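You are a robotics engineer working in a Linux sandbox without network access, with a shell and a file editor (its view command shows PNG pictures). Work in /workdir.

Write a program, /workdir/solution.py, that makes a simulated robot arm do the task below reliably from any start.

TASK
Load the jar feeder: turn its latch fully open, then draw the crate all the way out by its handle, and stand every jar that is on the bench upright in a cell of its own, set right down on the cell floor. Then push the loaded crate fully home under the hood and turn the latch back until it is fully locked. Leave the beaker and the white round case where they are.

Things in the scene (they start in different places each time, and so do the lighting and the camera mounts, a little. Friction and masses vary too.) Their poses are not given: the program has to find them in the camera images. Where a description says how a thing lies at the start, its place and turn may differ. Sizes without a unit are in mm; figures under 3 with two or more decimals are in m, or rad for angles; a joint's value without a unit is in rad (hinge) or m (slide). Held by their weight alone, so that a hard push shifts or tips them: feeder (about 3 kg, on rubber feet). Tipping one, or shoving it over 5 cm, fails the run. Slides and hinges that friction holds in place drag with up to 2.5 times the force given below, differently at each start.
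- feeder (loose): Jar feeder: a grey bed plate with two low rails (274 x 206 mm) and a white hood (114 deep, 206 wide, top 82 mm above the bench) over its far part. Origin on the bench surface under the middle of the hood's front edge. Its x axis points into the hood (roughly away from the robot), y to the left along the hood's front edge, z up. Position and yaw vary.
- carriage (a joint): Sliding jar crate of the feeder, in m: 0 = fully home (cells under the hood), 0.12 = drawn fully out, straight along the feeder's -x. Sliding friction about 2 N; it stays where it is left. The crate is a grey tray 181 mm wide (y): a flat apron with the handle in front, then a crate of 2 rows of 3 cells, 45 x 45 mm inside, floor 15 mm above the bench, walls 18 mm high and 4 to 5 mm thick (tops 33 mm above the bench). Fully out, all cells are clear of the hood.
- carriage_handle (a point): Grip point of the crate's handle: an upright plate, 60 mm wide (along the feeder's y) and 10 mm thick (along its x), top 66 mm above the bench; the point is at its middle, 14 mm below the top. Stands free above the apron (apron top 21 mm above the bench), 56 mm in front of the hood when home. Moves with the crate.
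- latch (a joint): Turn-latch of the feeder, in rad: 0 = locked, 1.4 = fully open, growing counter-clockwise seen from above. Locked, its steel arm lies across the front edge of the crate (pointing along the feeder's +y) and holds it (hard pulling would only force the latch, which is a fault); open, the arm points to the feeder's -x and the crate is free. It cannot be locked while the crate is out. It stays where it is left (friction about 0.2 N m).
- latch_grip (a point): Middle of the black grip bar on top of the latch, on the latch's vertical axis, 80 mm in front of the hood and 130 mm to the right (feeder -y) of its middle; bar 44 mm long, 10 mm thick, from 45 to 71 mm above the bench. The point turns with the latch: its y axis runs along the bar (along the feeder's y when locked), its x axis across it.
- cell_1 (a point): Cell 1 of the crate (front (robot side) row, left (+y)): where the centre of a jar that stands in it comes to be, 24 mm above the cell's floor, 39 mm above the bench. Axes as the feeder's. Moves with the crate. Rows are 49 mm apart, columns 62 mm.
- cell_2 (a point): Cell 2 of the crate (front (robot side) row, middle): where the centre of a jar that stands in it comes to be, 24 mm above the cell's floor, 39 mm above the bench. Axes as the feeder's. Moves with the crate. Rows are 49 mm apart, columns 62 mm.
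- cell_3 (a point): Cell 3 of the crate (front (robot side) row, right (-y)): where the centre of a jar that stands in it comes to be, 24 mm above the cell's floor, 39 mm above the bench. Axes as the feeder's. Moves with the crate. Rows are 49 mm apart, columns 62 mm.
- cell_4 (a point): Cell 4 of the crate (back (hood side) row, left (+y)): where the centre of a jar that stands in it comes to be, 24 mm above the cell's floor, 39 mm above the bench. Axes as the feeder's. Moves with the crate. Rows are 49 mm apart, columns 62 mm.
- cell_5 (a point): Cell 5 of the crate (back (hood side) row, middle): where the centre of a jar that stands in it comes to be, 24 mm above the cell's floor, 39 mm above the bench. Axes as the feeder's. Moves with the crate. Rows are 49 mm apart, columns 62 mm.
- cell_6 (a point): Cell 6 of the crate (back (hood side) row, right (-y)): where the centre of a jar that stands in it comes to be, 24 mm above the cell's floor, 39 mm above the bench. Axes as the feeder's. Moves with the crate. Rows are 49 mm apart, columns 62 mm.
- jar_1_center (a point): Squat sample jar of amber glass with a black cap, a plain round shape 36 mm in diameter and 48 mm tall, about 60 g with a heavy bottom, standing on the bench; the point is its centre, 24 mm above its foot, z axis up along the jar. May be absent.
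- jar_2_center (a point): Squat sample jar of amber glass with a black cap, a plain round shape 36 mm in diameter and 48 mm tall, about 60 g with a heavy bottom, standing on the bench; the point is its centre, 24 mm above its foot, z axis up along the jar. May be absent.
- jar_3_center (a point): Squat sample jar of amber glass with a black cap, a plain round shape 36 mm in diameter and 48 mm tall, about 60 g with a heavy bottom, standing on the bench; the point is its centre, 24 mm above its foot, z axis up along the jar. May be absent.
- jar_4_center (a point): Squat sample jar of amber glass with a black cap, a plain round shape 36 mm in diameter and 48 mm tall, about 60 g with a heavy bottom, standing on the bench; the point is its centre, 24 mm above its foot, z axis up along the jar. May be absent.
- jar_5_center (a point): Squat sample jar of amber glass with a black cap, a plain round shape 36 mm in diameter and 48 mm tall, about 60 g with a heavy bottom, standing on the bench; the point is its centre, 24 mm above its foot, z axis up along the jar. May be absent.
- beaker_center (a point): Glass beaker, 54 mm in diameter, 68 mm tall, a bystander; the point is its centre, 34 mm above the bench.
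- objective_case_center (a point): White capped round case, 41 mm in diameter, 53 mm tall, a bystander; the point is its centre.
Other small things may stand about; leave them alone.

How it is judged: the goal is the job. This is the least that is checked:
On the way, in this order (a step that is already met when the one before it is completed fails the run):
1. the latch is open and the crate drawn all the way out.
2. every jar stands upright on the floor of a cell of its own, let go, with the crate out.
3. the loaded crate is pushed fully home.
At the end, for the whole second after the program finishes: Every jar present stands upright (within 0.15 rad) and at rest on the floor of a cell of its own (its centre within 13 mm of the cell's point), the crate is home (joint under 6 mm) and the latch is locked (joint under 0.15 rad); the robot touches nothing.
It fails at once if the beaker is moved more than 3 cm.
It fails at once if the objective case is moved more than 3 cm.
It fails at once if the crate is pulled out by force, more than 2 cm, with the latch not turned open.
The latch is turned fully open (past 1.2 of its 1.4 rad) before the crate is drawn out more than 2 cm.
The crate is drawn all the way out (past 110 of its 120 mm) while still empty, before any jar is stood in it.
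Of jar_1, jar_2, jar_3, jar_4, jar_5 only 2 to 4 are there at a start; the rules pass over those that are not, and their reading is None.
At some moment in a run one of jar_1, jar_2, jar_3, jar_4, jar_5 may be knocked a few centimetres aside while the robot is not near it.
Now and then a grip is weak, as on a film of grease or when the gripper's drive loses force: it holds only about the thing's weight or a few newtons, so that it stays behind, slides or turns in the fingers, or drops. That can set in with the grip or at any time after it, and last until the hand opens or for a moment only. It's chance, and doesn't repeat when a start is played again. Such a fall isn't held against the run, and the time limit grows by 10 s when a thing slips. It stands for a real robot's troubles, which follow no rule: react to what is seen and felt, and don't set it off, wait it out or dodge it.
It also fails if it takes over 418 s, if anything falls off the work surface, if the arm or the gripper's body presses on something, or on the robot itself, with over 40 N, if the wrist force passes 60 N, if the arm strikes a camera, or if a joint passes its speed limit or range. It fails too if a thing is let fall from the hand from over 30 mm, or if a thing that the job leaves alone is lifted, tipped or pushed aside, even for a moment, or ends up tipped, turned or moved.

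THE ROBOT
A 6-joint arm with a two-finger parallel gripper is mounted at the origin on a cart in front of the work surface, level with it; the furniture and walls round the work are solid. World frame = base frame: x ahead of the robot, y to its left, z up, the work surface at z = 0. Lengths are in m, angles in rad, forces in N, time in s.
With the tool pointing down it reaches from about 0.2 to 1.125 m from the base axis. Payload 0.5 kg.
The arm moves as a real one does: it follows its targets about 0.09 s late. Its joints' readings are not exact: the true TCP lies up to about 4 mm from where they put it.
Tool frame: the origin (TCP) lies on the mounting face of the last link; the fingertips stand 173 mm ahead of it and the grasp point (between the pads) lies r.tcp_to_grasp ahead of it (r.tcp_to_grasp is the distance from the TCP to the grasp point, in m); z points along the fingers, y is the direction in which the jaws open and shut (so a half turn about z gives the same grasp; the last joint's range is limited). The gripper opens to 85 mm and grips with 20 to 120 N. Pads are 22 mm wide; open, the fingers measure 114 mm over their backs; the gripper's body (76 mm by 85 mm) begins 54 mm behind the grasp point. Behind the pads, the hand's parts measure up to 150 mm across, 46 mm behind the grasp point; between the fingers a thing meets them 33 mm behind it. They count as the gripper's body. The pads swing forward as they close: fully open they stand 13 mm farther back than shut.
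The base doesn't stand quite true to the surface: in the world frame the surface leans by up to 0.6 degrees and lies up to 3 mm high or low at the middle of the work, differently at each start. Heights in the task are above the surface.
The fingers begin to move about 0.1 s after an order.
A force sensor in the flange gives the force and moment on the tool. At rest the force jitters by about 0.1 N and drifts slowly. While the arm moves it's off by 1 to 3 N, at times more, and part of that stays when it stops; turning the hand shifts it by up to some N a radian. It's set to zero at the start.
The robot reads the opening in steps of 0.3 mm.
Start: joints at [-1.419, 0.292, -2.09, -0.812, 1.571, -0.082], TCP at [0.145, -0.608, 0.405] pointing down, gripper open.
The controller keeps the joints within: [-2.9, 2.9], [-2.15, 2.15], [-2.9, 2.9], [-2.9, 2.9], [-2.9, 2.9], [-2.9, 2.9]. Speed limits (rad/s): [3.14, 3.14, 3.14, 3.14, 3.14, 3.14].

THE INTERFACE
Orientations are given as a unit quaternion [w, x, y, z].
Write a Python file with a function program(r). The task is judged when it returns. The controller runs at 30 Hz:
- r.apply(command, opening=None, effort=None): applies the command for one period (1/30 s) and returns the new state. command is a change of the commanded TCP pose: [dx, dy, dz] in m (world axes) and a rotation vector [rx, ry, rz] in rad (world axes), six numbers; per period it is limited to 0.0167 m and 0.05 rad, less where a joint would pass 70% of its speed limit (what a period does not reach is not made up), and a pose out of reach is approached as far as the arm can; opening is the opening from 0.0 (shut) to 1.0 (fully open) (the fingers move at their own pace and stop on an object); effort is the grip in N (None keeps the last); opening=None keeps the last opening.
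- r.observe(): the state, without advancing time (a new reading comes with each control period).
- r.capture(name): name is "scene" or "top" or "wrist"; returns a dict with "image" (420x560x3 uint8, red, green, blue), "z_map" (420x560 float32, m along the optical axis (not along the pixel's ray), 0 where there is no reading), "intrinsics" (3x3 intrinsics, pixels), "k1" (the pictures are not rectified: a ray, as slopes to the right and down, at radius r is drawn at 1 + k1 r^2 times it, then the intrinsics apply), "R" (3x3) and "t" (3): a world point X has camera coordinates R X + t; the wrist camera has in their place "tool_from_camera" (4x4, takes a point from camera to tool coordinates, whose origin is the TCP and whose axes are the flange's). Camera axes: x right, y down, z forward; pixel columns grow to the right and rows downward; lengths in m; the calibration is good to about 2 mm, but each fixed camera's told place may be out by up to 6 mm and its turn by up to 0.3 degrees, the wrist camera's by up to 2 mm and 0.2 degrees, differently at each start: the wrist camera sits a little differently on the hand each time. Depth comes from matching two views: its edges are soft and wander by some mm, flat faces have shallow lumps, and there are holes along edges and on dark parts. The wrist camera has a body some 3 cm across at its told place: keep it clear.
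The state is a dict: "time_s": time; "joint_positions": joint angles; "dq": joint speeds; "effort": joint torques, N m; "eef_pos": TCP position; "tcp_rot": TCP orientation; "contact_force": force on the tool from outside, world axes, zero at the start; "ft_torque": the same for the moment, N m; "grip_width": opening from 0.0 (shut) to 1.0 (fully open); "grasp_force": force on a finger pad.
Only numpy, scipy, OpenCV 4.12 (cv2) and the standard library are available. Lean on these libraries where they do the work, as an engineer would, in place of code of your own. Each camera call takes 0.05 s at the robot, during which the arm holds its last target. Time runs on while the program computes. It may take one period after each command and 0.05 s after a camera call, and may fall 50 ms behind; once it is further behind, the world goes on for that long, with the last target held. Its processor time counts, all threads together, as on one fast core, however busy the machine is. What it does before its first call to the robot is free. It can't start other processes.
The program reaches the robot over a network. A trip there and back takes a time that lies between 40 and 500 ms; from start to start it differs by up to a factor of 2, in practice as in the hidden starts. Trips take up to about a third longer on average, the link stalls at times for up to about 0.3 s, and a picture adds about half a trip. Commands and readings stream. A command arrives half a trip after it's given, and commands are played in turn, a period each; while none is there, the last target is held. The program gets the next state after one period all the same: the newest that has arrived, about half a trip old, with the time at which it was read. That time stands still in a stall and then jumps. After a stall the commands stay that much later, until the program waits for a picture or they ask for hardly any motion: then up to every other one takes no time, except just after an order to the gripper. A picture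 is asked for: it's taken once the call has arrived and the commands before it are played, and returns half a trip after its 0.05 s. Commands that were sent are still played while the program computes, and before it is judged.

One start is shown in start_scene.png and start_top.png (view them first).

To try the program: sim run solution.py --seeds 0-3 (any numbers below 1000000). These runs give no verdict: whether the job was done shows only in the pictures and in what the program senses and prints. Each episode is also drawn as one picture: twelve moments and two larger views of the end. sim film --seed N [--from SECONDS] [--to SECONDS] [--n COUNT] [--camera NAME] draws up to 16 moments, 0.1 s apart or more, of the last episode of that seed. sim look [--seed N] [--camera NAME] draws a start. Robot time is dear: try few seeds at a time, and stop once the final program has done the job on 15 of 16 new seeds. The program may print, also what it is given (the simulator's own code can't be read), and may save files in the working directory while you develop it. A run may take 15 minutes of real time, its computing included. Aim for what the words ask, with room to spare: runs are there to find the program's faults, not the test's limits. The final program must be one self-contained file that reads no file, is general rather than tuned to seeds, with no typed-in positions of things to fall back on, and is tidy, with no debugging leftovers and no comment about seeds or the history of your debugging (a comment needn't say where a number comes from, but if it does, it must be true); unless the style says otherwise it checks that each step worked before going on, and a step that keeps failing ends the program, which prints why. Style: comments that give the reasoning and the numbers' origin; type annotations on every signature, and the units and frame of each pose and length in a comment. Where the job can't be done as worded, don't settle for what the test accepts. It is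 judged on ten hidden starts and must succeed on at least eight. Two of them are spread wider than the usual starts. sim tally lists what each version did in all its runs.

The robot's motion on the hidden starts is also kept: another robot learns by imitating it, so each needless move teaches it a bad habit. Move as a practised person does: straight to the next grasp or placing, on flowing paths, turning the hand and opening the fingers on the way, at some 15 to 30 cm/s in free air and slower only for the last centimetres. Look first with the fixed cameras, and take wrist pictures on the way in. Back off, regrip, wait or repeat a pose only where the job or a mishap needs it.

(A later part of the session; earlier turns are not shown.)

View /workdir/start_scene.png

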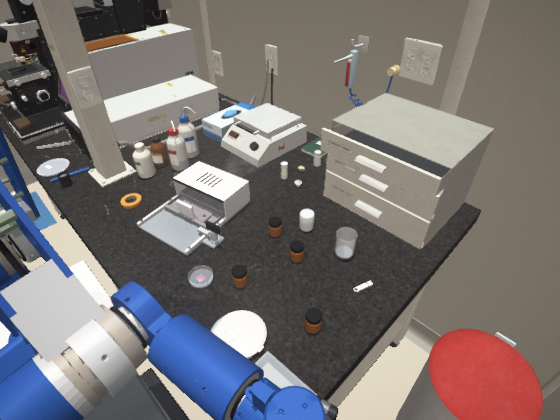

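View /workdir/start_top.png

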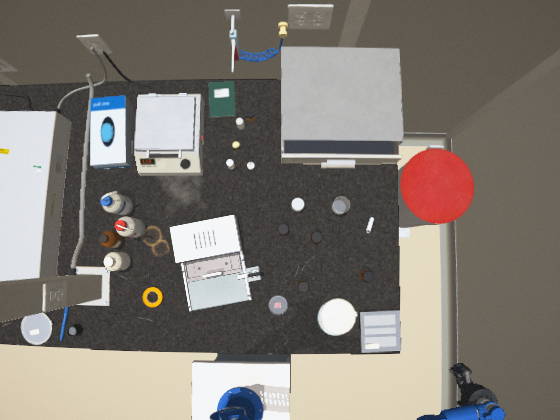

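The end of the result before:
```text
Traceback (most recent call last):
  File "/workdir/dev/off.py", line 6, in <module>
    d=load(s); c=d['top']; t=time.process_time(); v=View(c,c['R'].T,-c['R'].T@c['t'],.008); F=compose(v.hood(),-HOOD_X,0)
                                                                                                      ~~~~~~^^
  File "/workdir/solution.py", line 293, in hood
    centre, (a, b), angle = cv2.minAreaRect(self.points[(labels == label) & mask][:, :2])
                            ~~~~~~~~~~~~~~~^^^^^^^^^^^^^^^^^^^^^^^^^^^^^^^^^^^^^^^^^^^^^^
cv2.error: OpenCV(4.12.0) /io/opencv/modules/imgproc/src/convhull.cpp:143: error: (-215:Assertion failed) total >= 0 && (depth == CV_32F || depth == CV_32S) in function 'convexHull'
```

```bash
cd /workdir; python3 -c "
import sys; sys.path.insert(0,'dev'); from u import *; print(load(0)['top']['z_map'].dtype, load(0)['top']['image'].dtype)"
sed -i 's/depth, key = shot\["z_map"\], shot/depth, key = np.float32(shot["z_map"]), shot/' solution.py; python3 dev/off.py
```

```text
float32 uint8
Traceback (most recent call last):
  File "/workdir/dev/off.py", line 6, in <module>
    d=load(s); c=d['top']; t=time.process_time(); v=View(c,c['R'].T,-c['R'].T@c['t'],.008); F=compose(v.hood(),-HOOD_X,0)
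                                                                                                      ~~~~~~^^
  File "/workdir/solution.py", line 293, in hood
    centre, (a, b), angle = cv2.minAreaRect(self.points[(labels == label) & mask][:, :2])
                            ~~~~~~~~~~~~~~~^^^^^^^^^^^^^^^^^^^^^^^^^^^^^^^^^^^^^^^^^^^^^^
cv2.error: OpenCV(4.12.0) /io/opencv/modules/imgproc/src/convhull.cpp:143: error: (-215:Assertion failed) total >= 0 && (depth == CV_32F || depth == CV_32S) in function 'convexHull'
```

```bash
cd /workdir; sed -i 's/depth, key = np.float32(shot\["z_map"\]), shot/depth, key = shot["z_map"], shot/' solution.py; python3 -c "
import sys; sys.path.insert(0,'dev'); from u import load
from solution import *
c=load(0)['top']; v=View(c,c['R'].T,-c['R'].T@c['t'],.008); print(v.points.dtype,v.height.dtype,camera_points(c).dtype,v.plane)
p=v.points[v.height>.3][:,:2]; print(p.shape,p.flags)
print(cv2.minAreaRect(p.copy())); print(cv2.minAreaRect(p))"
```

```text
float32 float32 float32 [-0.00178624  0.00619821  0.00693639]
(19226, 2)   C_CONTIGUOUS : False
  F_CONTIGUOUS : False
  OWNDATA : False
  WRITEABLE : True
  ALIGNED : True
  WRITEBACKIFCOPY : False

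((0.6105597019195557, -0.10635554790496826), (1.6076666116714478, 1.041245460510254), 89.79443359375)
Traceback (most recent call last):
  File "<string>", line 6, in <module>
    print(cv2.minAreaRect(p.copy())); print(cv2.minAreaRect(p))
                                            ~~~~~~~~~~~~~~~^^^
cv2.error: OpenCV(4.12.0) /io/opencv/modules/imgproc/src/convhull.cpp:143: error: (-215:Assertion failed) total >= 0 && (depth == CV_32F || depth == CV_32S) in function 'convexHull'
```

```bash
cd /workdir; sed -i 's/cv2.minAreaRect(self.points\[(labels == label) & mask\]\[:, :2\])/cv2.minAreaRect(self.points[(labels == label) \& mask, :2])/' solution.py; python3 dev/off.py
```

```text
    hood 0.29 0.64
    hood 0.87 0.88
    caps [] [] []
0 [0.536 0.082 0.088] [] 37025 0.12
      amber [(0.36, 0.26, 0.02), (0.52, -0.29, 0.03)] [(0.8, 0.31, 0.07)]
    hood 0.1 0.69
Traceback (most recent call last):
  File "/workdir/dev/off.py", line 6, in <module>
    d=load(s); c=d['top']; t=time.process_time(); v=View(c,c['R'].T,-c['R'].T@c['t'],.008); F=compose(v.hood(),-HOOD_X,0)
                                                                                                      ~~~~~~^^
  File "/workdir/solution.py", line 299, in hood
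    return self.match(HOOD, np.array(min(faces)[1:]), 0.008, np.linspace(-0.04, 0.04, 5))
           ~~~~~~~~~~^^^^^^^^^^^^^^^^^^^^^^^^^^^^^^^^^^^^^^^^^^^^^^^^^^^^^^^^^^^^^^^^^^^^
  File "/workdir/solution.py", line 283, in match
    raise Failure(f"the {part.name} is not where it should be")
solution.Failure: the hood is not where it should be
```

```bash
cd /workdir; python3 - <<'E'
import re
s=open('solution.py').read()
s=s.replace('''origin: Array, noise: float) -> None:
        """rotation, origin (m): camera to world. noise: how far a height may be off (m)."""
        self.shot, self.rotation, self.origin, self.noise = shot, rotation, origin, noise
''','''origin: Array, noise: float,
                 sag: float) -> None:
        """rotation, origin (m): camera to world. noise: how far a height may be off (m).
        sag: how far the blurred depth has sunk at the very edge of a top face (m)."""
        self.shot, self.rotation, self.origin = shot, rotation, origin
        self.noise, self.sag = noise, sag
''')
s=s.replace('''        over = (self.height - np.float32(level)) / np.float32(self.noise)
        return np.where(over < 2, np.clip(3 * (over + 1), -1, 1), np.float32(0))''','''        over = self.height - level
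        return np.where(over < 2 * self.noise, np.clip(3 * (over / self.sag + 1), -1, 1), 0)''')
s=s.replace('shot["t"], 0.008)','shot["t"], noise=0.008, sag=0.022)').replace('self.camera_shift), 0.003)','self.camera_shift),\n                    noise=0.003, sag=0.003)')
open('solution.py','w').write(s)
E
sed -i 's/,.008)/,.008,.022)/' dev/off.py; python3 dev/off.py
cat > dev/col.py <<'E'
from u import *
ims=[]
for s in range(16):
    c=load(s)['scene']; P,ok=cloud(c); hsv=cv2.cvtColor(c['image'],cv2.COLOR_RGB2HSV)
    m=ok&(P[...,1]<-.1)&(P[...,1]>-.5)&(P[...,0]<.72)&(P[...,0]>.33)&(P[...,2]>.01)&(P[...,2]<.03)&(hsv[...,1]>70)&(hsv[...,0]<30)
    ring=ok&(np.hypot(P[...,0]-.36,P[...,1]-.29)<.05)&(hsv[...,1]>100)
    print(s,np.percentile(hsv[m],[10,50,90],axis=0).T.astype(int).tolist(),np.percentile(hsv[ring],[10,50,90],axis=0).T.astype(int).tolist())
E
python3 dev/col.py
```

```text
    hood 0.82 0.83
    hood 0.7 0.75
    caps [0.45 0.78 0.62 0.48] [0.57 0.77 0.83 0.96] [67. 54. 62. 56.]
0 [0.536 0.08  0.078] [(0.25, 0.54), (0.42, -0.4), (0.45, -0.15), (0.54, -0.27)] 37025 0.11
      amber [(0.36, 0.26, 0.02), (0.52, -0.29, 0.03)] [(0.8, 0.31, 0.07)]
    hood 0.64 0.77
    hood 0.79 0.82
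    caps [0.72 0.82] [0.73 0.77] [54. 56.]
1 [0.559 0.093 0.146] [(0.5, -0.19), (0.54, -0.28)] 35856 0.08
      amber [(0.34, 0.27, 0.01), (0.5, -0.22, 0.02), (0.53, -0.3, 0.02)] [(0.8, 0.32, 0.06)]
    hood 0.63 0.76
    hood 0.7 0.75
    caps [0.79 0.81 0.79] [0.79 0.79 0.61] [50. 57. 54.]
2 [ 0.612  0.12  -0.075] [(0.4, -0.37), (0.61, -0.13), (0.64, -0.19)] 37273 0.08
      amber [(0.53, 0.42, 0.08), (0.36, 0.27, 0.01), (0.59, -0.13, 0.02), (0.62, -0.2, 0.02), (0.38, -0.38, 0.02)] [(0.8, 0.31, 0.07)]
    hood 0.62 0.77
    hood 0.68 0.74
    caps [0.61 0.83 0.78] [0.57 0.72 0.7 ] [67. 75. 82.]
3 [0.617 0.055 0.061] [(0.25, 0.54), (0.4, -0.45), (0.46, -0.37)] 36766 0.09
      amber [(0.54, 0.41, 0.07), (0.36, 0.26, 0.0), (0.45, -0.38, 0.01), (0.39, -0.45, 0.02)] [(0.8, 0.3, 0.07), (0.41, -0.43, 0.02)]
    hood 0.85 0.85
    hood 0.75 0.79
    caps [0.72 0.68 0.73] [0.79 0.83 0.84] [67. 69. 67.]
4 [0.588 0.083 0.203] [(0.4, -0.29), (0.57, -0.18), (0.58, -0.29)] 38420 0.08
      amber [(0.56, -0.19, 0.03), (0.57, -0.3, 0.03), (0.39, -0.31, 0.04)] [(0.8, 0.31, 0.06)]
    hood 0.83 0.85
    hood 0.72 0.77
    caps [0.43 0.5  0.72] [0.56 0.95 0.85] [63. 83. 86.]
5 [0.615 0.131 0.062] [(0.25, 0.54), (0.46, -0.06), (0.48, -0.29)] 38530 0.07
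      amber [(0.45, -0.08, 0.02), (0.47, -0.3, 0.02)] [(0.8, 0.3, 0.06)]
    hood 0.8 0.84
    hood 0.7 0.74
    caps [0.64 0.87 0.46 0.73] [0.82 0.59 0.95 0.54] [64. 64. 69. 65.]
6 [ 0.595  0.09  -0.258] [(0.47, -0.34), (0.5, -0.41), (0.55, -0.15), (0.65, -0.29)] 37095 0.09
      amber [(0.35, 0.26, 0.02), (0.54, -0.16, 0.03), (0.64, -0.3, 0.03), (0.46, -0.35, 0.03), (0.48, -0.42, 0.03)] [(0.8, 0.31, 0.07)]
    hood 0.68 0.78
    hood 0.79 0.81
    caps [0.58 0.73 0.63 0.75] [0.42 0.87 0.82 0.78] [54. 70. 61. 66.]
7 [0.531 0.079 0.177] [(0.25, 0.54), (0.51, -0.22), (0.55, -0.32), (0.65, -0.28)] 36402 0.08
      amber [(0.35, 0.26, 0.01), (0.63, -0.29, 0.02), (0.49, -0.23, 0.02), (0.53, -0.33, 0.02)] [(0.8, 0.31, 0.07)]
    hood 0.68 0.79
    hood 0.69 0.76
    caps [0.79 0.48] [0.81 0.9 ] [78. 79.]
8 [ 0.507  0.125 -0.007] [(0.47, -0.25), (0.53, -0.21)] 38435 0.08
      amber [(0.36, 0.26, 0.01), (0.52, -0.22, 0.03), (0.46, -0.26, 0.02)] [(0.8, 0.3, 0.07)]
    hood 0.72 0.85
    hood 0.61 0.72
    caps [0.47 0.76 0.88] [0.53 0.85 0.66] [65. 71. 63.]
9 [0.509 0.166 0.562] [(0.26, 0.54), (0.44, -0.12), (0.47, -0.32)] 37347 0.10
      amber [(0.54, 0.41, 0.08), (0.34, 0.27, 0.02), (0.63, -0.16, 0.03), (0.42, -0.14, 0.03), (0.45, -0.34, 0.03)] [(0.81, 0.31, 0.06)]
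    hood 0.52 0.74
    hood 0.81 0.84
    caps [0.72 0.71 0.93] [0.74 0.87 0.54] [69. 69. 69.]
10 [ 0.588  0.086 -0.04 ] [(0.5, -0.22), (0.56, -0.37), (0.61, -0.29)] 38461 0.08
      amber [(0.59, -0.3, 0.03), (0.49, -0.24, 0.03), (0.55, -0.38, 0.03)] []
    hood 0.65 0.77
    hood 0.65 0.78
    caps [0.69 0.62 0.65] [0.45 0.91 0.8 ] [59. 50. 50.]
11 [ 0.588  0.021 -0.103] [(0.24, 0.54), (0.46, -0.25), (0.54, -0.29)] 37866 0.06
      amber [(0.53, -0.3, 0.02), (0.45, -0.26, 0.02)] [(0.79, 0.31, 0.06)]
    hood 0.64 0.75
    hood 0.75 0.79
    caps [0.59 0.75 0.74 0.63 0.57] [0.47 0.79 0.8  0.87 0.87] [70. 77. 73. 78. 78.]
12 [ 0.518  0.065 -0.087] [(0.25, 0.54), (0.38, -0.18), (0.51, -0.37), (0.6, -0.18), (0.61, -0.1)] 38615 0.07
      amber [(0.35, 0.26, 0.01), (0.6, -0.12, 0.02), (0.59, -0.21, 0.02), (0.38, -0.2, 0.02), (0.49, -0.39, 0.02)] [(0.8, 0.31, 0.06)]
    hood 0.85 0.86
    hood 0.74 0.79
    caps [0.55 0.47 0.68 0.71 0.67] [0.48 0.91 0.8  0.78 0.81] [69. 91. 83. 82. 80.]
13 [0.623 0.154 0.281] [(0.25, 0.54), (0.41, -0.25), (0.52, -0.25), (0.6, -0.26), (0.66, -0.25)] 35247 0.08
      amber [(0.54, 0.41, 0.08), (0.55, 0.4, 0.02), (0.35, 0.27, 0.01), (0.64, -0.26, 0.02), (0.58, -0.28, 0.02), (0.5, -0.27, 0.02), (0.4, -0.26, 0.02)] [(0.55, 0.41, 0.09)]
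    hood 0.81 0.84
    hood 0.67 0.74
    caps [0.79 0.6  0.86 0.75] [0.49 0.89 0.66 0.84] [77. 82. 71. 70.]
14 [ 0.618 -0.01  -0.287] [(0.39, -0.43), (0.4, -0.18), (0.55, -0.26), (0.6, -0.19)] 37445 0.08
      amber [(0.35, 0.26, 0.01), (0.58, -0.2, 0.03), (0.53, -0.28, 0.03), (0.39, -0.2, 0.02), (0.38, -0.44, 0.03)] [(0.8, 0.31, 0.06), (0.39, -0.41, 0.02)]
    hood 0.88 0.88
    hood 0.72 0.75
    caps [0.74 0.81 0.65] [0.41 0.8  0.86] [ 85. 102. 100.]
15 [ 0.609  0.064 -0.442] [(0.25, 0.54), (0.45, -0.28), (0.56, -0.23)] 36101 0.09
      amber [(0.35, 0.26, 0.01), (0.55, -0.25, 0.02), (0.44, -0.3, 0.02)] [(0.54, 0.41, 0.08)]
0 [[11, 11, 13], [109, 130, 149], [86, 96, 101]] [[15, 16, 17], [124, 153, 161], [123, 215, 240]]
1 [[12, 12, 13], [149, 173, 179], [94, 108, 115]] [[15, 16, 17], [134, 168, 174], [113, 207, 241]]
2 [[12, 13, 13], [155, 171, 178], [85, 97, 112]] [[15, 16, 18], [129, 163, 171], [105, 220, 247]]
3 [[11, 12, 13], [134, 166, 173], [72, 92, 123]] [[15, 16, 18], [127, 163, 169], [113, 219, 244]]
4 [[11, 11, 12], [122, 150, 163], [82, 94, 102]] [[15, 16, 19], [130, 159, 164], [112, 226, 249]]
5 [[11, 12, 13], [136, 174, 180], [72, 84, 111]] [[15, 16, 20], [121, 161, 175], [109, 231, 251]]
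6 [[10, 11, 12], [109, 156, 164], [77, 100, 106]] [[15, 16, 18], [130, 164, 174], [114, 224, 248]]
7 [[11, 12, 12], [133, 159, 167], [80, 86, 119]] [[15, 16, 19], [128, 159, 165], [108, 220, 249]]
8 [[10, 11, 11], [129, 161, 168], [83, 105, 110]] [[14, 15, 18], [129, 159, 166], [119, 227, 250]]
9 [[12, 12, 13], [132, 171, 180], [75, 83, 86]] [[15, 16, 18], [126, 165, 174], [103, 219, 245]]
10 [[11, 12, 12], [127, 160, 167], [88, 114, 121]] [[15, 15, 16], [125, 160, 164], [127, 218, 237]]
11 [[11, 12, 13], [151, 175, 180], [87, 109, 115]] [[15, 16, 16], [124, 167, 172], [96, 195, 234]]
12 [[12, 13, 13], [156, 173, 181], [69, 78, 89]] [[15, 16, 18], [120, 157, 167], [104, 211, 239]]
13 [[11, 12, 13], [141, 167, 174], [83, 93, 97]] [[16, 16, 18], [122, 165, 171], [110, 210, 243]]
14 [[11, 11, 12], [115, 141, 155], [96, 121, 128]] [[15, 16, 17], [128, 163, 166], [117, 206, 237]]
15 [[12, 13, 13], [135, 171, 177], [72, 92, 118]] [[15, 16, 19], [131, 161, 174], [116, 230, 250]]
```

```bash
cd /workdir; cat > dev/z.py <<'E'
import sys; sys.path.insert(0,'.')
from u import load,col
from solution import *
rows=[]
for s,xy in [(9,(.25,.54)),(9,(.64,-.15)),(0,(.25,.54)),(6,(.55,-.15)),(0,(.54,-.27))]:
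    d=load(s); r=[]
    for n in ['top','scene']:
        c=d[n]; v=View(c,c['R'].T,-c['R'].T@c['t'],.008,.022); v.step=.0005; F=np.r_[xy,0]
        h=v.overhead(v.height,F,(.075,.075),.04)[::-1,::-1]
        r+=[v.overhead(c['image'],F,(.075,.075),.04)[::-1,::-1,::-1],col(np.nan_to_num(h),np.isfinite(h),-.01,.07)]
    rows.append(np.vstack(r))
cv2.imwrite('pics/w.png',np.hstack(rows))
E
python3 dev/z.py
```

View /workdir/pics/w.png

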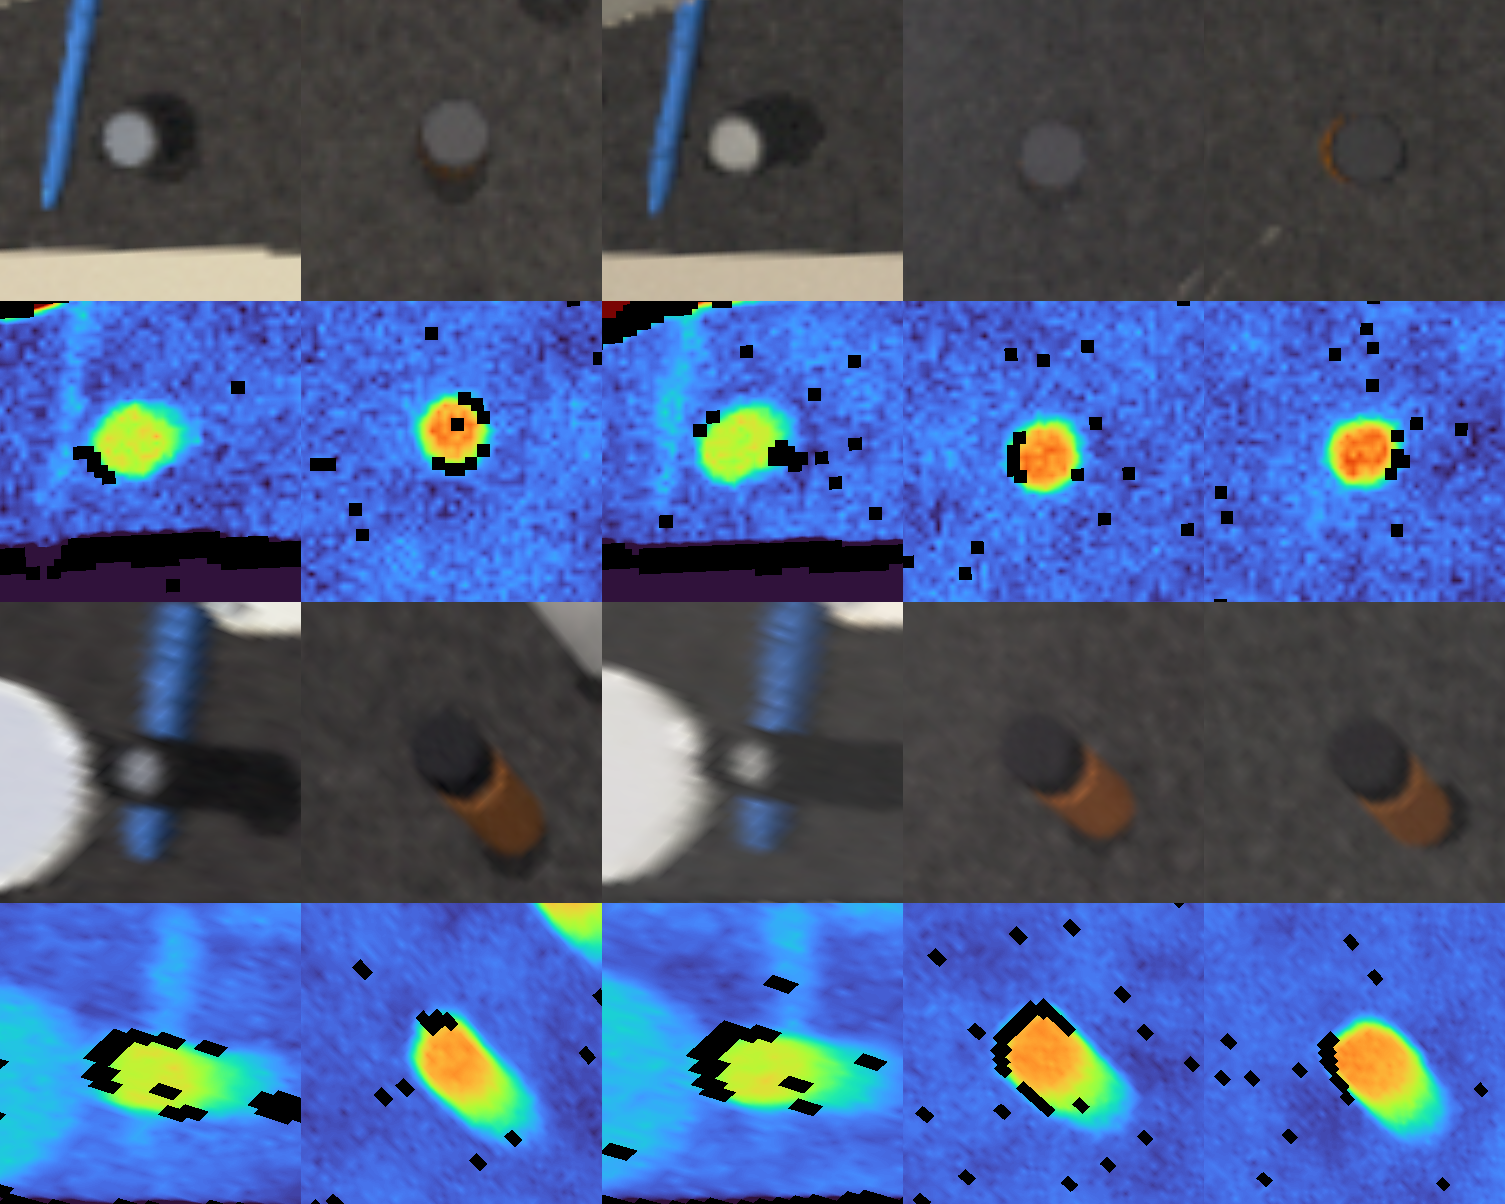

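```bash
cd /workdir; python3 - <<'E'
s=open('solution.py').read()
a=s.index('        frame, template = np.r_[middle[:2], 0.0], self.template(CAP)'); b=s.index('    def smooth(')
s=s[:a]+'''        frame, level = np.r_[middle[:2], 0.0], CAP.level
        evidence, height, shade = (self.overhead(picture, frame, half, level) for picture in
                                   (self.evidence(level), self.height, self.brightness))
        radius = np.hypot(*grid((0.028, 0.028), self.step))
        disc, ring = radius < 0.013, (radius > 0.022) & (radius < 0.028)  # the rim itself is blurred
        face, surround = (cv2.filter2D(evidence, -1, k / k.sum()) for k in (disc, ring))
        outline = cv2.filter2D(evidence, -1, self.template(CAP)) * (face > 0.5) * (surround < -0.4)
        peaks = (outline > 0) & (outline == cv2.dilate(outline, np.ones(radius.shape)))
        spots, jars = np.dstack(grid(half, self.step)) + middle[:2], []
        for xy in spots[peaks]:
            top = (apart(spots, xy) < 0.010) & np.isfinite(height)
            DEBUG and print("    cap", xy.round(2), np.median(height[top]).round(4), np.median(shade[top]), face[top].max().round(2), surround[top].min().round(2))
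            if abs(np.median(height[top]) - level) < 0.007 and np.median(shade[top]) < 140:
                jars.append(Jar(np.r_[xy, self.bench(xy) + JAR_LENGTH / 2], UP))
        return jars

'''+s[b:]
s=s.replace('(4, 140, 35), (17, 255, 230)','(6, 100, 35), (14, 255, 200)')
open('solution.py','w').write(s)
E
python3 dev/off.py | grep -v hood
```

```text
    cap [0.25 0.54] 0.0336 153.0 0.88 -0.76
    cap [0.37 0.46] 0.0533 115.0 0.66 -0.52
    cap [ 0.42 -0.4 ] 0.0474 57.0 1.0 -1.0
    cap [0.42 0.47] 0.0586 116.0 0.66 -0.52
    cap [ 0.45 -0.15] 0.0478 67.0 1.0 -1.0
    cap [ 0.46 -0.06] 0.0533 93.0 0.55 -0.87
    cap [0.48 0.09] 0.0501 200.0 0.63 -0.58
    cap [0.52 0.53] 0.0457 119.0 0.53 -0.78
    cap [ 0.54 -0.27] 0.0501 62.0 1.0 -1.0
    cap [0.67 0.37] 0.0507 124.0 0.72 -0.47
    cap [ 0.71 -0.16] 0.0525 240.0 1.0 -0.94
    cap [0.8  0.04] 0.0571 247.0 0.79 -1.0
    cap [0.8  0.38] 0.0471 103.0 0.78 -0.48
0 [0.536 0.08  0.078] [(0.37, 0.46), (0.42, -0.4), (0.45, -0.15), (0.46, -0.06), (0.52, 0.53), (0.54, -0.27), (0.67, 0.37), (0.8, 0.38)] 37025 0.23
      amber [(0.54, 0.41, 0.09), (0.43, -0.17, 0.03), (0.52, -0.29, 0.03), (0.4, -0.42, 0.03)] [(0.95, -0.03, 0.03), (0.8, 0.31, 0.07), (0.42, -0.39, 0.02)]
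    cap [0.24 0.55] 0.0354 148.0 0.92 -0.62
    cap [0.36 0.47] 0.0467 120.0 0.64 -0.53
    cap [0.41 0.47] 0.0573 120.0 0.68 -0.51
    cap [0.47 0.38] 0.0619 144.0 0.56 -0.53
    cap [ 0.5  -0.05] 0.0546 99.0 0.6 -0.85
    cap [ 0.5  -0.19] 0.0469 61.0 1.0 -0.99
    cap [0.5  0.07] 0.047 185.0 0.65 -0.63
    cap [0.53 0.41] 0.0479 104.0 0.7 -0.42
    cap [ 0.54 -0.28] 0.0473 61.0 1.0 -1.0
    cap [0.58 0.34] 0.0622 136.0 0.57 -0.5
    cap [0.65 0.38] 0.0591 139.0 0.53 -0.5
    cap [ 0.72 -0.12] 0.0536 239.0 1.0 -0.95
    cap [0.79 0.05] 0.0526 244.5 0.52 -1.0
    cap [0.8  0.39] 0.0467 106.5 0.82 -0.49
1 [0.559 0.093 0.146] [(0.36, 0.47), (0.5, -0.05), (0.5, -0.19), (0.53, 0.41), (0.54, -0.28), (0.8, 0.39)] 35856 0.20
      amber [(0.8, 0.31, 0.06), (0.5, -0.22, 0.02), (0.53, -0.3, 0.02)] [(0.95, -0.02, 0.02), (0.79, 0.31, 0.06)]
    cap [0.25 0.54] 0.032 143.0 0.72 -0.67
    cap [0.37 0.47] 0.0577 84.0 0.58 -0.54
    cap [ 0.4  -0.37] 0.0476 53.0 1.0 -0.98
    cap [0.42 0.47] 0.0616 84.0 0.68 -0.54
    cap [0.51 0.54] 0.0513 99.0 0.76 -0.68
    cap [0.55 0.11] 0.0473 201.0 0.62 -0.66
    cap [0.58 0.34] 0.0643 93.0 0.56 -0.49
    cap [ 0.61 -0.13] 0.048 64.0 1.0 -0.99
    cap [ 0.64 -0.19] 0.0484 59.0 1.0 -0.96
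    cap [0.66 0.38] 0.064 96.0 0.61 -0.52
    cap [ 0.71 -0.21] 0.0526 236.0 1.0 -0.9
    cap [0.81 0.04] 0.0497 236.0 0.76 -1.0
    cap [0.81 0.39] 0.0497 106.0 0.81 -0.48
2 [ 0.612  0.12  -0.075] [(0.4, -0.37), (0.51, 0.54), (0.61, -0.13), (0.64, -0.19), (0.81, 0.39)] 37273 0.19
      amber [(0.59, -0.13, 0.02), (0.63, -0.2, 0.02), (0.38, -0.38, 0.02)] [(0.8, 0.31, 0.07), (0.41, -0.36, 0.02)]
    cap [0.25 0.54] 0.0351 152.0 0.95 -0.83
    cap [0.36 0.46] 0.0569 106.0 0.58 -0.52
    cap [ 0.4  -0.45] 0.0482 93.0 1.0 -0.98
    cap [0.42 0.46] 0.0566 106.0 0.62 -0.56
    cap [ 0.46 -0.37] 0.0489 101.0 0.99 -0.99
    cap [0.48 0.37] 0.0647 118.0 0.6 -0.52
    cap [ 0.55 -0.07] 0.0523 114.0 0.54 -0.85
    cap [0.56 0.06] 0.0461 214.0 0.63 -0.61
    cap [0.58 0.32] 0.0598 110.0 0.51 -0.51
    cap [0.66 0.37] 0.045 117.0 0.63 -0.5
    cap [ 0.73 -0.17] 0.0501 245.0 1.0 -0.8
    cap [0.8  0.04] 0.0457 247.0 0.62 -1.0
3 [0.617 0.055 0.061] [(0.4, -0.45), (0.46, -0.37), (0.55, -0.07), (0.66, 0.37)] 36766 0.20
      amber [(0.45, -0.38, 0.01), (0.39, -0.45, 0.02)] [(0.95, -0.03, 0.02), (0.8, 0.3, 0.07), (0.42, -0.44, 0.02)]
    cap [0.25 0.54] 0.0365 136.0 0.99 -0.58
    cap [0.36 0.47] 0.0567 92.0 0.67 -0.52
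    cap [ 0.4  -0.29] 0.049 76.0 0.98 -1.0
    cap [0.42 0.47] 0.0514 92.0 0.72 -0.51
    cap [0.49 0.38] 0.0577 104.0 0.56 -0.52
    cap [0.53 0.06] 0.0468 210.0 0.64 -0.65
    cap [0.57 0.33] 0.061 104.0 0.58 -0.51
    cap [ 0.57 -0.18] 0.0473 79.0 1.0 -0.99
    cap [ 0.58 -0.29] 0.0498 75.0 1.0 -1.0
    cap [0.65 0.37] 0.0561 106.0 0.64 -0.49
    cap [ 0.72 -0.19] 0.0528 234.0 1.0 -0.97
    cap [0.79 0.04] 0.0487 233.0 0.65 -1.0
4 [0.588 0.083 0.203] [(0.4, -0.29), (0.42, 0.47), (0.57, -0.18), (0.58, -0.29)] 38420 0.20
      amber [(0.53, 0.41, 0.08), (0.56, -0.19, 0.03), (0.57, -0.3, 0.03), (0.39, -0.31, 0.03)] [(0.95, -0.03, 0.01), (0.8, 0.31, 0.06)]
    cap [0.25 0.54] 0.0344 134.0 0.89 -0.82
    cap [0.37 0.46] 0.0404 94.0 0.8 -0.45
    cap [ 0.46 -0.06] 0.0475 103.0 1.0 -1.0
    cap [0.47 0.38] 0.0634 134.0 0.57 -0.52
    cap [ 0.48 -0.29] 0.0486 104.0 1.0 -1.0
    cap [0.5  0.53] 0.055 130.0 0.52 -0.76
    cap [0.56 0.15] 0.0499 211.0 0.66 -0.68
    cap [0.56 0.11] 0.0478 212.0 0.74 -0.58
    cap [0.58 0.33] 0.0576 107.0 0.55 -0.51
    cap [0.66 0.37] 0.0565 91.0 0.58 -0.51
    cap [ 0.72 -0.2 ] 0.0524 232.0 1.0 -0.75
    cap [0.79 0.04] 0.0535 238.0 0.8 -1.0
5 [0.615 0.131 0.062] [(0.46, -0.06), (0.48, -0.29)] 38530 0.19
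      amber [(0.25, 1.04, 0.06), (0.45, -0.08, 0.02), (0.47, -0.3, 0.02)] [(0.95, -0.03, 0.02), (0.8, 0.31, 0.06)]
    cap [0.25 0.54] 0.0369 120.0 0.97 -0.67
    cap [0.37 0.46] 0.0588 84.0 0.64 -0.53
    cap [ 0.47 -0.34] 0.0471 72.0 1.0 -1.0
    cap [0.48 0.38] 0.0604 111.0 0.65 -0.51
    cap [ 0.5  -0.41] 0.0504 71.0 1.0 -0.99
    cap [0.51 0.53] 0.0447 117.0 0.65 -0.77
    cap [ 0.55 -0.15] 0.0486 79.0 1.0 -1.0
    cap [0.55 0.12] 0.0492 186.0 0.71 -0.59
    cap [0.58 0.33] 0.0568 92.0 0.54 -0.5
    cap [ 0.65 -0.29] 0.0499 75.0 1.0 -0.94
    cap [ 0.71 -0.2 ] 0.053 211.0 1.0 -0.81
    cap [ 0.73 -0.38] 0.0419 103.0 0.59 -0.7
    cap [0.79 0.49] 0.0618 206.0 0.68 -0.56
    cap [0.8  0.04] 0.0462 226.0 0.58 -1.0
6 [ 0.595  0.09  -0.258] [(0.47, -0.34), (0.5, -0.41), (0.51, 0.53), (0.55, -0.15), (0.65, -0.29), (0.73, -0.38)] 37095 0.20
      amber [(0.24, 1.04, 0.06), (0.54, -0.16, 0.03), (0.64, -0.3, 0.03), (0.46, -0.35, 0.03), (0.48, -0.42, 0.03)] [(0.8, 0.31, 0.07)]
    cap [0.25 0.54] 0.0351 126.0 0.92 -0.69
    cap [0.36 0.46] 0.0608 85.0 0.55 -0.54
    cap [0.41 0.46] 0.0625 84.0 0.61 -0.52
    cap [0.47 0.09] 0.0485 177.0 0.65 -0.67
    cap [0.48 0.37] 0.0616 96.0 0.56 -0.51
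    cap [ 0.51 -0.22] 0.049 83.0 0.99 -1.0
    cap [0.51 0.53] 0.0417 101.5 0.67 -0.75
    cap [ 0.55 -0.32] 0.0487 78.0 1.0 -0.98
    cap [0.58 0.33] 0.0576 92.0 0.54 -0.52
    cap [ 0.65 -0.28] 0.0484 78.0 1.0 -0.99
    cap [ 0.72 -0.2 ] 0.0521 223.0 1.0 -0.95
    cap [0.8  0.04] 0.0527 238.0 0.7 -1.0
7 [0.531 0.079 0.177] [(0.51, -0.22), (0.51, 0.53), (0.55, -0.32), (0.65, -0.28)] 36402 0.15
      amber [(0.54, 0.41, 0.08), (0.63, -0.29, 0.02), (0.49, -0.23, 0.02), (0.53, -0.33, 0.02)] [(0.95, -0.03, 0.03), (0.8, 0.31, 0.07)]
    cap [0.25 0.54] 0.0344 140.0 0.89 -0.65
    cap [0.42 0.46] 0.0378 96.0 0.72 -0.49
    cap [ 0.43 -0.01] 0.0576 94.0 0.58 -0.84
    cap [0.45 0.14] 0.048 237.0 0.56 -0.6
    cap [ 0.47 -0.25] 0.048 96.0 1.0 -1.0
    cap [0.48 0.37] 0.0623 111.0 0.6 -0.52
    cap [0.5  0.53] 0.0432 119.5 0.58 -0.75
    cap [ 0.53 -0.21] 0.0482 97.0 1.0 -1.0
    cap [0.65 0.37] 0.0525 112.0 0.52 -0.49
    cap [ 0.7  -0.21] 0.0544 236.0 1.0 -0.98
    cap [0.79 0.04] 0.0521 242.0 0.81 -1.0
8 [ 0.507  0.125 -0.007] [(0.47, -0.25), (0.5, 0.53), (0.53, -0.21), (0.65, 0.37)] 38435 0.11
      amber [(0.25, 1.03, 0.05), (0.54, 0.4, 0.07), (0.52, -0.22, 0.03), (0.46, -0.26, 0.02)] [(0.95, -0.03, 0.02), (0.8, 0.3, 0.07)]
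    cap [0.26 0.54] 0.0346 139.0 0.91 -0.71
    cap [0.37 0.47] 0.0477 93.0 0.59 -0.5
    cap [0.42 0.47] 0.0602 93.0 0.67 -0.55
    cap [ 0.44 -0.12] 0.0493 82.0 1.0 -1.0
    cap [0.45 0.15] 0.0494 215.0 0.65 -0.67
    cap [ 0.47 -0.32] 0.0472 77.0 1.0 -0.98
    cap [0.51 0.54] 0.0467 133.0 0.58 -0.79
    cap [0.58 0.34] 0.0618 106.0 0.57 -0.48
    cap [ 0.65 -0.15] 0.0477 89.0 0.98 -1.0
    cap [0.66 0.38] 0.0542 102.0 0.73 -0.5
    cap [ 0.75 -0.2 ] 0.0523 236.0 1.0 -0.9
    cap [0.81 0.03] 0.0535 242.5 0.81 -1.0
    cap [0.81 0.39] 0.0567 172.0 0.8 -0.52
9 [0.509 0.166 0.562] [(0.37, 0.47), (0.44, -0.12), (0.47, -0.32), (0.51, 0.54), (0.65, -0.15), (0.66, 0.38)] 37347 0.12
      amber [(0.24, 1.05, 0.06), (0.63, -0.16, 0.03), (0.42, -0.14, 0.03), (0.45, -0.34, 0.03)] [(0.81, 0.31, 0.06)]
    cap [0.25 0.54] 0.0365 153.0 0.95 -0.66
    cap [0.37 0.47] 0.059 130.0 0.55 -0.54
    cap [0.42 0.47] 0.0589 130.0 0.68 -0.52
    cap [0.48 0.38] 0.065 168.0 0.67 -0.52
    cap [ 0.5  -0.04] 0.0565 104.0 0.53 -0.84
    cap [ 0.5  -0.22] 0.0478 82.0 1.0 -0.99
    cap [0.53 0.08] 0.0468 211.5 0.64 -0.63
    cap [ 0.56 -0.37] 0.0489 80.0 1.0 -0.99
    cap [0.58 0.33] 0.0593 144.0 0.55 -0.51
    cap [ 0.61 -0.29] 0.049 78.0 0.99 -0.98
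    cap [0.66 0.37] 0.0616 139.0 0.59 -0.51
    cap [ 0.7  -0.16] 0.0508 242.0 1.0 -0.93
10 [ 0.588  0.086 -0.04 ] [(0.5, -0.22), (0.56, -0.37), (0.61, -0.29)] 38461 0.11
      amber [(0.59, -0.3, 0.03), (0.49, -0.24, 0.03), (0.55, -0.38, 0.03)] [(0.95, -0.03, 0.03), (0.8, 0.31, 0.07)]
    cap [0.24 0.54] 0.0359 143.0 0.97 -0.68
    cap [0.36 0.47] 0.0629 91.0 0.57 -0.54
    cap [0.41 0.47] 0.0598 92.0 0.61 -0.52
    cap [ 0.46 -0.25] 0.0469 52.0 1.0 -1.0
    cap [0.48 0.38] 0.0636 103.0 0.58 -0.52
    cap [ 0.5 -0.1] 0.05 118.0 0.52 -0.88
    cap [0.5  0.53] 0.0475 108.5 0.74 -0.71
    cap [0.53 0.04] 0.0414 166.0 0.53 -0.61
    cap [ 0.54 -0.29] 0.0501 52.0 1.0 -1.0
    cap [0.57 0.33] 0.0607 101.0 0.52 -0.51
    cap [0.65 0.37] 0.0441 105.0 0.65 -0.51
    cap [ 0.7  -0.24] 0.0529 234.0 1.0 -0.92
    cap [0.79 0.03] 0.052 242.0 0.85 -1.0
11 [ 0.588  0.021 -0.103] [(0.46, -0.25), (0.5, -0.1), (0.5, 0.53), (0.54, -0.29), (0.65, 0.37)] 37866 0.17
      amber [(0.79, 0.3, 0.06), (0.53, -0.3, 0.02), (0.45, -0.26, 0.02)] [(0.94, -0.03, 0.02), (0.79, 0.31, 0.06)]
    cap [0.25 0.54] 0.0366 142.0 0.98 -0.64
    cap [0.37 0.47] 0.0501 101.0 0.6 -0.53
    cap [ 0.38 -0.18] 0.0489 92.0 1.0 -1.0
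    cap [0.42 0.47] 0.0635 102.0 0.65 -0.53
    cap [0.46 0.06] 0.0446 205.0 0.78 -0.62
    cap [0.48 0.38] 0.0615 129.0 0.62 -0.51
    cap [ 0.51 -0.37] 0.047 91.0 1.0 -1.0
    cap [0.52 0.54] 0.0425 131.5 0.61 -0.75
    cap [ 0.6  -0.18] 0.0471 96.0 1.0 -0.99
    cap [ 0.61 -0.1 ] 0.0466 93.0 0.98 -1.0
    cap [ 0.74 -0.19] 0.0525 237.0 1.0 -0.95
    cap [0.8  0.05] 0.0507 245.0 0.81 -1.0
    cap [0.8  0.38] 0.0466 95.0 0.79 -0.53
12 [ 0.518  0.065 -0.087] [(0.37, 0.47), (0.38, -0.18), (0.51, -0.37), (0.52, 0.54), (0.6, -0.18), (0.61, -0.1), (0.8, 0.38)] 38615 0.17
      amber [(0.6, -0.12, 0.02), (0.59, -0.21, 0.03), (0.37, -0.2, 0.02), (0.49, -0.39, 0.02)] [(0.95, -0.03, 0.02), (0.8, 0.31, 0.06), (0.51, -0.36, 0.02)]
    cap [0.25 0.54] 0.0359 153.0 0.93 -0.69
    cap [0.37 0.47] 0.0562 118.0 0.62 -0.55
    cap [ 0.41 -0.25] 0.0453 108.0 1.0 -1.0
    cap [0.42 0.46] 0.0577 118.0 0.59 -0.53
    cap [ 0.52 -0.25] 0.0462 104.0 1.0 -1.0
    cap [0.57 0.17] 0.0442 202.5 0.67 -0.63
    cap [0.57 0.13] 0.0505 207.5 0.7 -0.54
    cap [ 0.6  -0.26] 0.0486 100.0 1.0 -0.99
    cap [ 0.66 -0.25] 0.0467 96.0 1.0 -0.99
    cap [0.67 0.37] 0.0483 115.0 0.67 -0.51
    cap [ 0.73 -0.18] 0.0555 242.0 1.0 -0.94
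13 [0.623 0.154 0.281] [(0.41, -0.25), (0.52, -0.25), (0.6, -0.26), (0.66, -0.25), (0.67, 0.37)] 35247 0.10
      amber [(0.64, -0.26, 0.02), (0.58, -0.28, 0.02), (0.5, -0.27, 0.03), (0.4, -0.26, 0.02)] [(0.8, 0.3, 0.07)]
    cap [0.24 0.55] 0.036 153.0 0.93 -0.57
    cap [0.37 0.47] 0.0384 119.0 0.8 -0.49
    cap [ 0.39 -0.43] 0.0491 96.0 1.0 -0.95
    cap [ 0.4  -0.18] 0.0451 97.0 1.0 -0.99
    cap [0.42 0.48] 0.0635 120.0 0.69 -0.51
    cap [0.48 0.38] 0.0519 135.0 0.65 -0.48
    cap [0.5  0.54] 0.0472 119.0 0.7 -0.63
    cap [ 0.55 -0.26] 0.049 85.0 1.0 -0.98
    cap [0.57 0.02] 0.0495 167.0 0.74 -0.51
    cap [ 0.6  -0.19] 0.0492 80.0 1.0 -0.99
    cap [ 0.66 -0.19] 0.0539 242.0 1.0 -0.84
14 [ 0.618 -0.01  -0.287] [(0.39, -0.43), (0.4, -0.18), (0.48, 0.38), (0.5, 0.54), (0.55, -0.26), (0.6, -0.19)] 37445 0.14
      amber [(0.26, 1.44, 0.06), (0.58, -0.2, 0.03), (0.53, -0.28, 0.03), (0.39, -0.2, 0.02), (0.37, -0.44, 0.03)] [(0.95, -0.02, 0.03), (0.8, 0.32, 0.06), (0.4, -0.41, 0.02)]
    cap [0.25 0.54] 0.0357 133.0 0.98 -0.68
    cap [0.36 0.47] 0.054 108.0 0.71 -0.52
    cap [0.41 0.47] 0.063 108.0 0.63 -0.53
    cap [ 0.45 -0.28] 0.0464 121.0 1.0 -1.0
    cap [0.47 0.38] 0.0658 134.0 0.6 -0.5
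    cap [0.5  0.54] 0.0475 131.0 0.53 -0.81
    cap [ 0.56 -0.23] 0.0447 119.0 1.0 -1.0
    cap [0.57 0.11] 0.052 213.0 0.63 -0.64
    cap [0.57 0.33] 0.0601 122.0 0.55 -0.53
    cap [0.65 0.38] 0.0435 128.0 0.61 -0.5
    cap [ 0.67 -0.17] 0.0519 231.0 1.0 -0.94
    cap [0.8  0.39] 0.0409 110.0 0.87 -0.46
15 [ 0.609  0.064 -0.442] [(0.36, 0.47), (0.45, -0.28), (0.5, 0.54), (0.56, -0.23), (0.65, 0.38)] 36101 0.17
      amber [(0.26, 1.03, 0.06), (0.55, -0.25, 0.02), (0.44, -0.3, 0.02)] [(0.8, 0.31, 0.07)]
```

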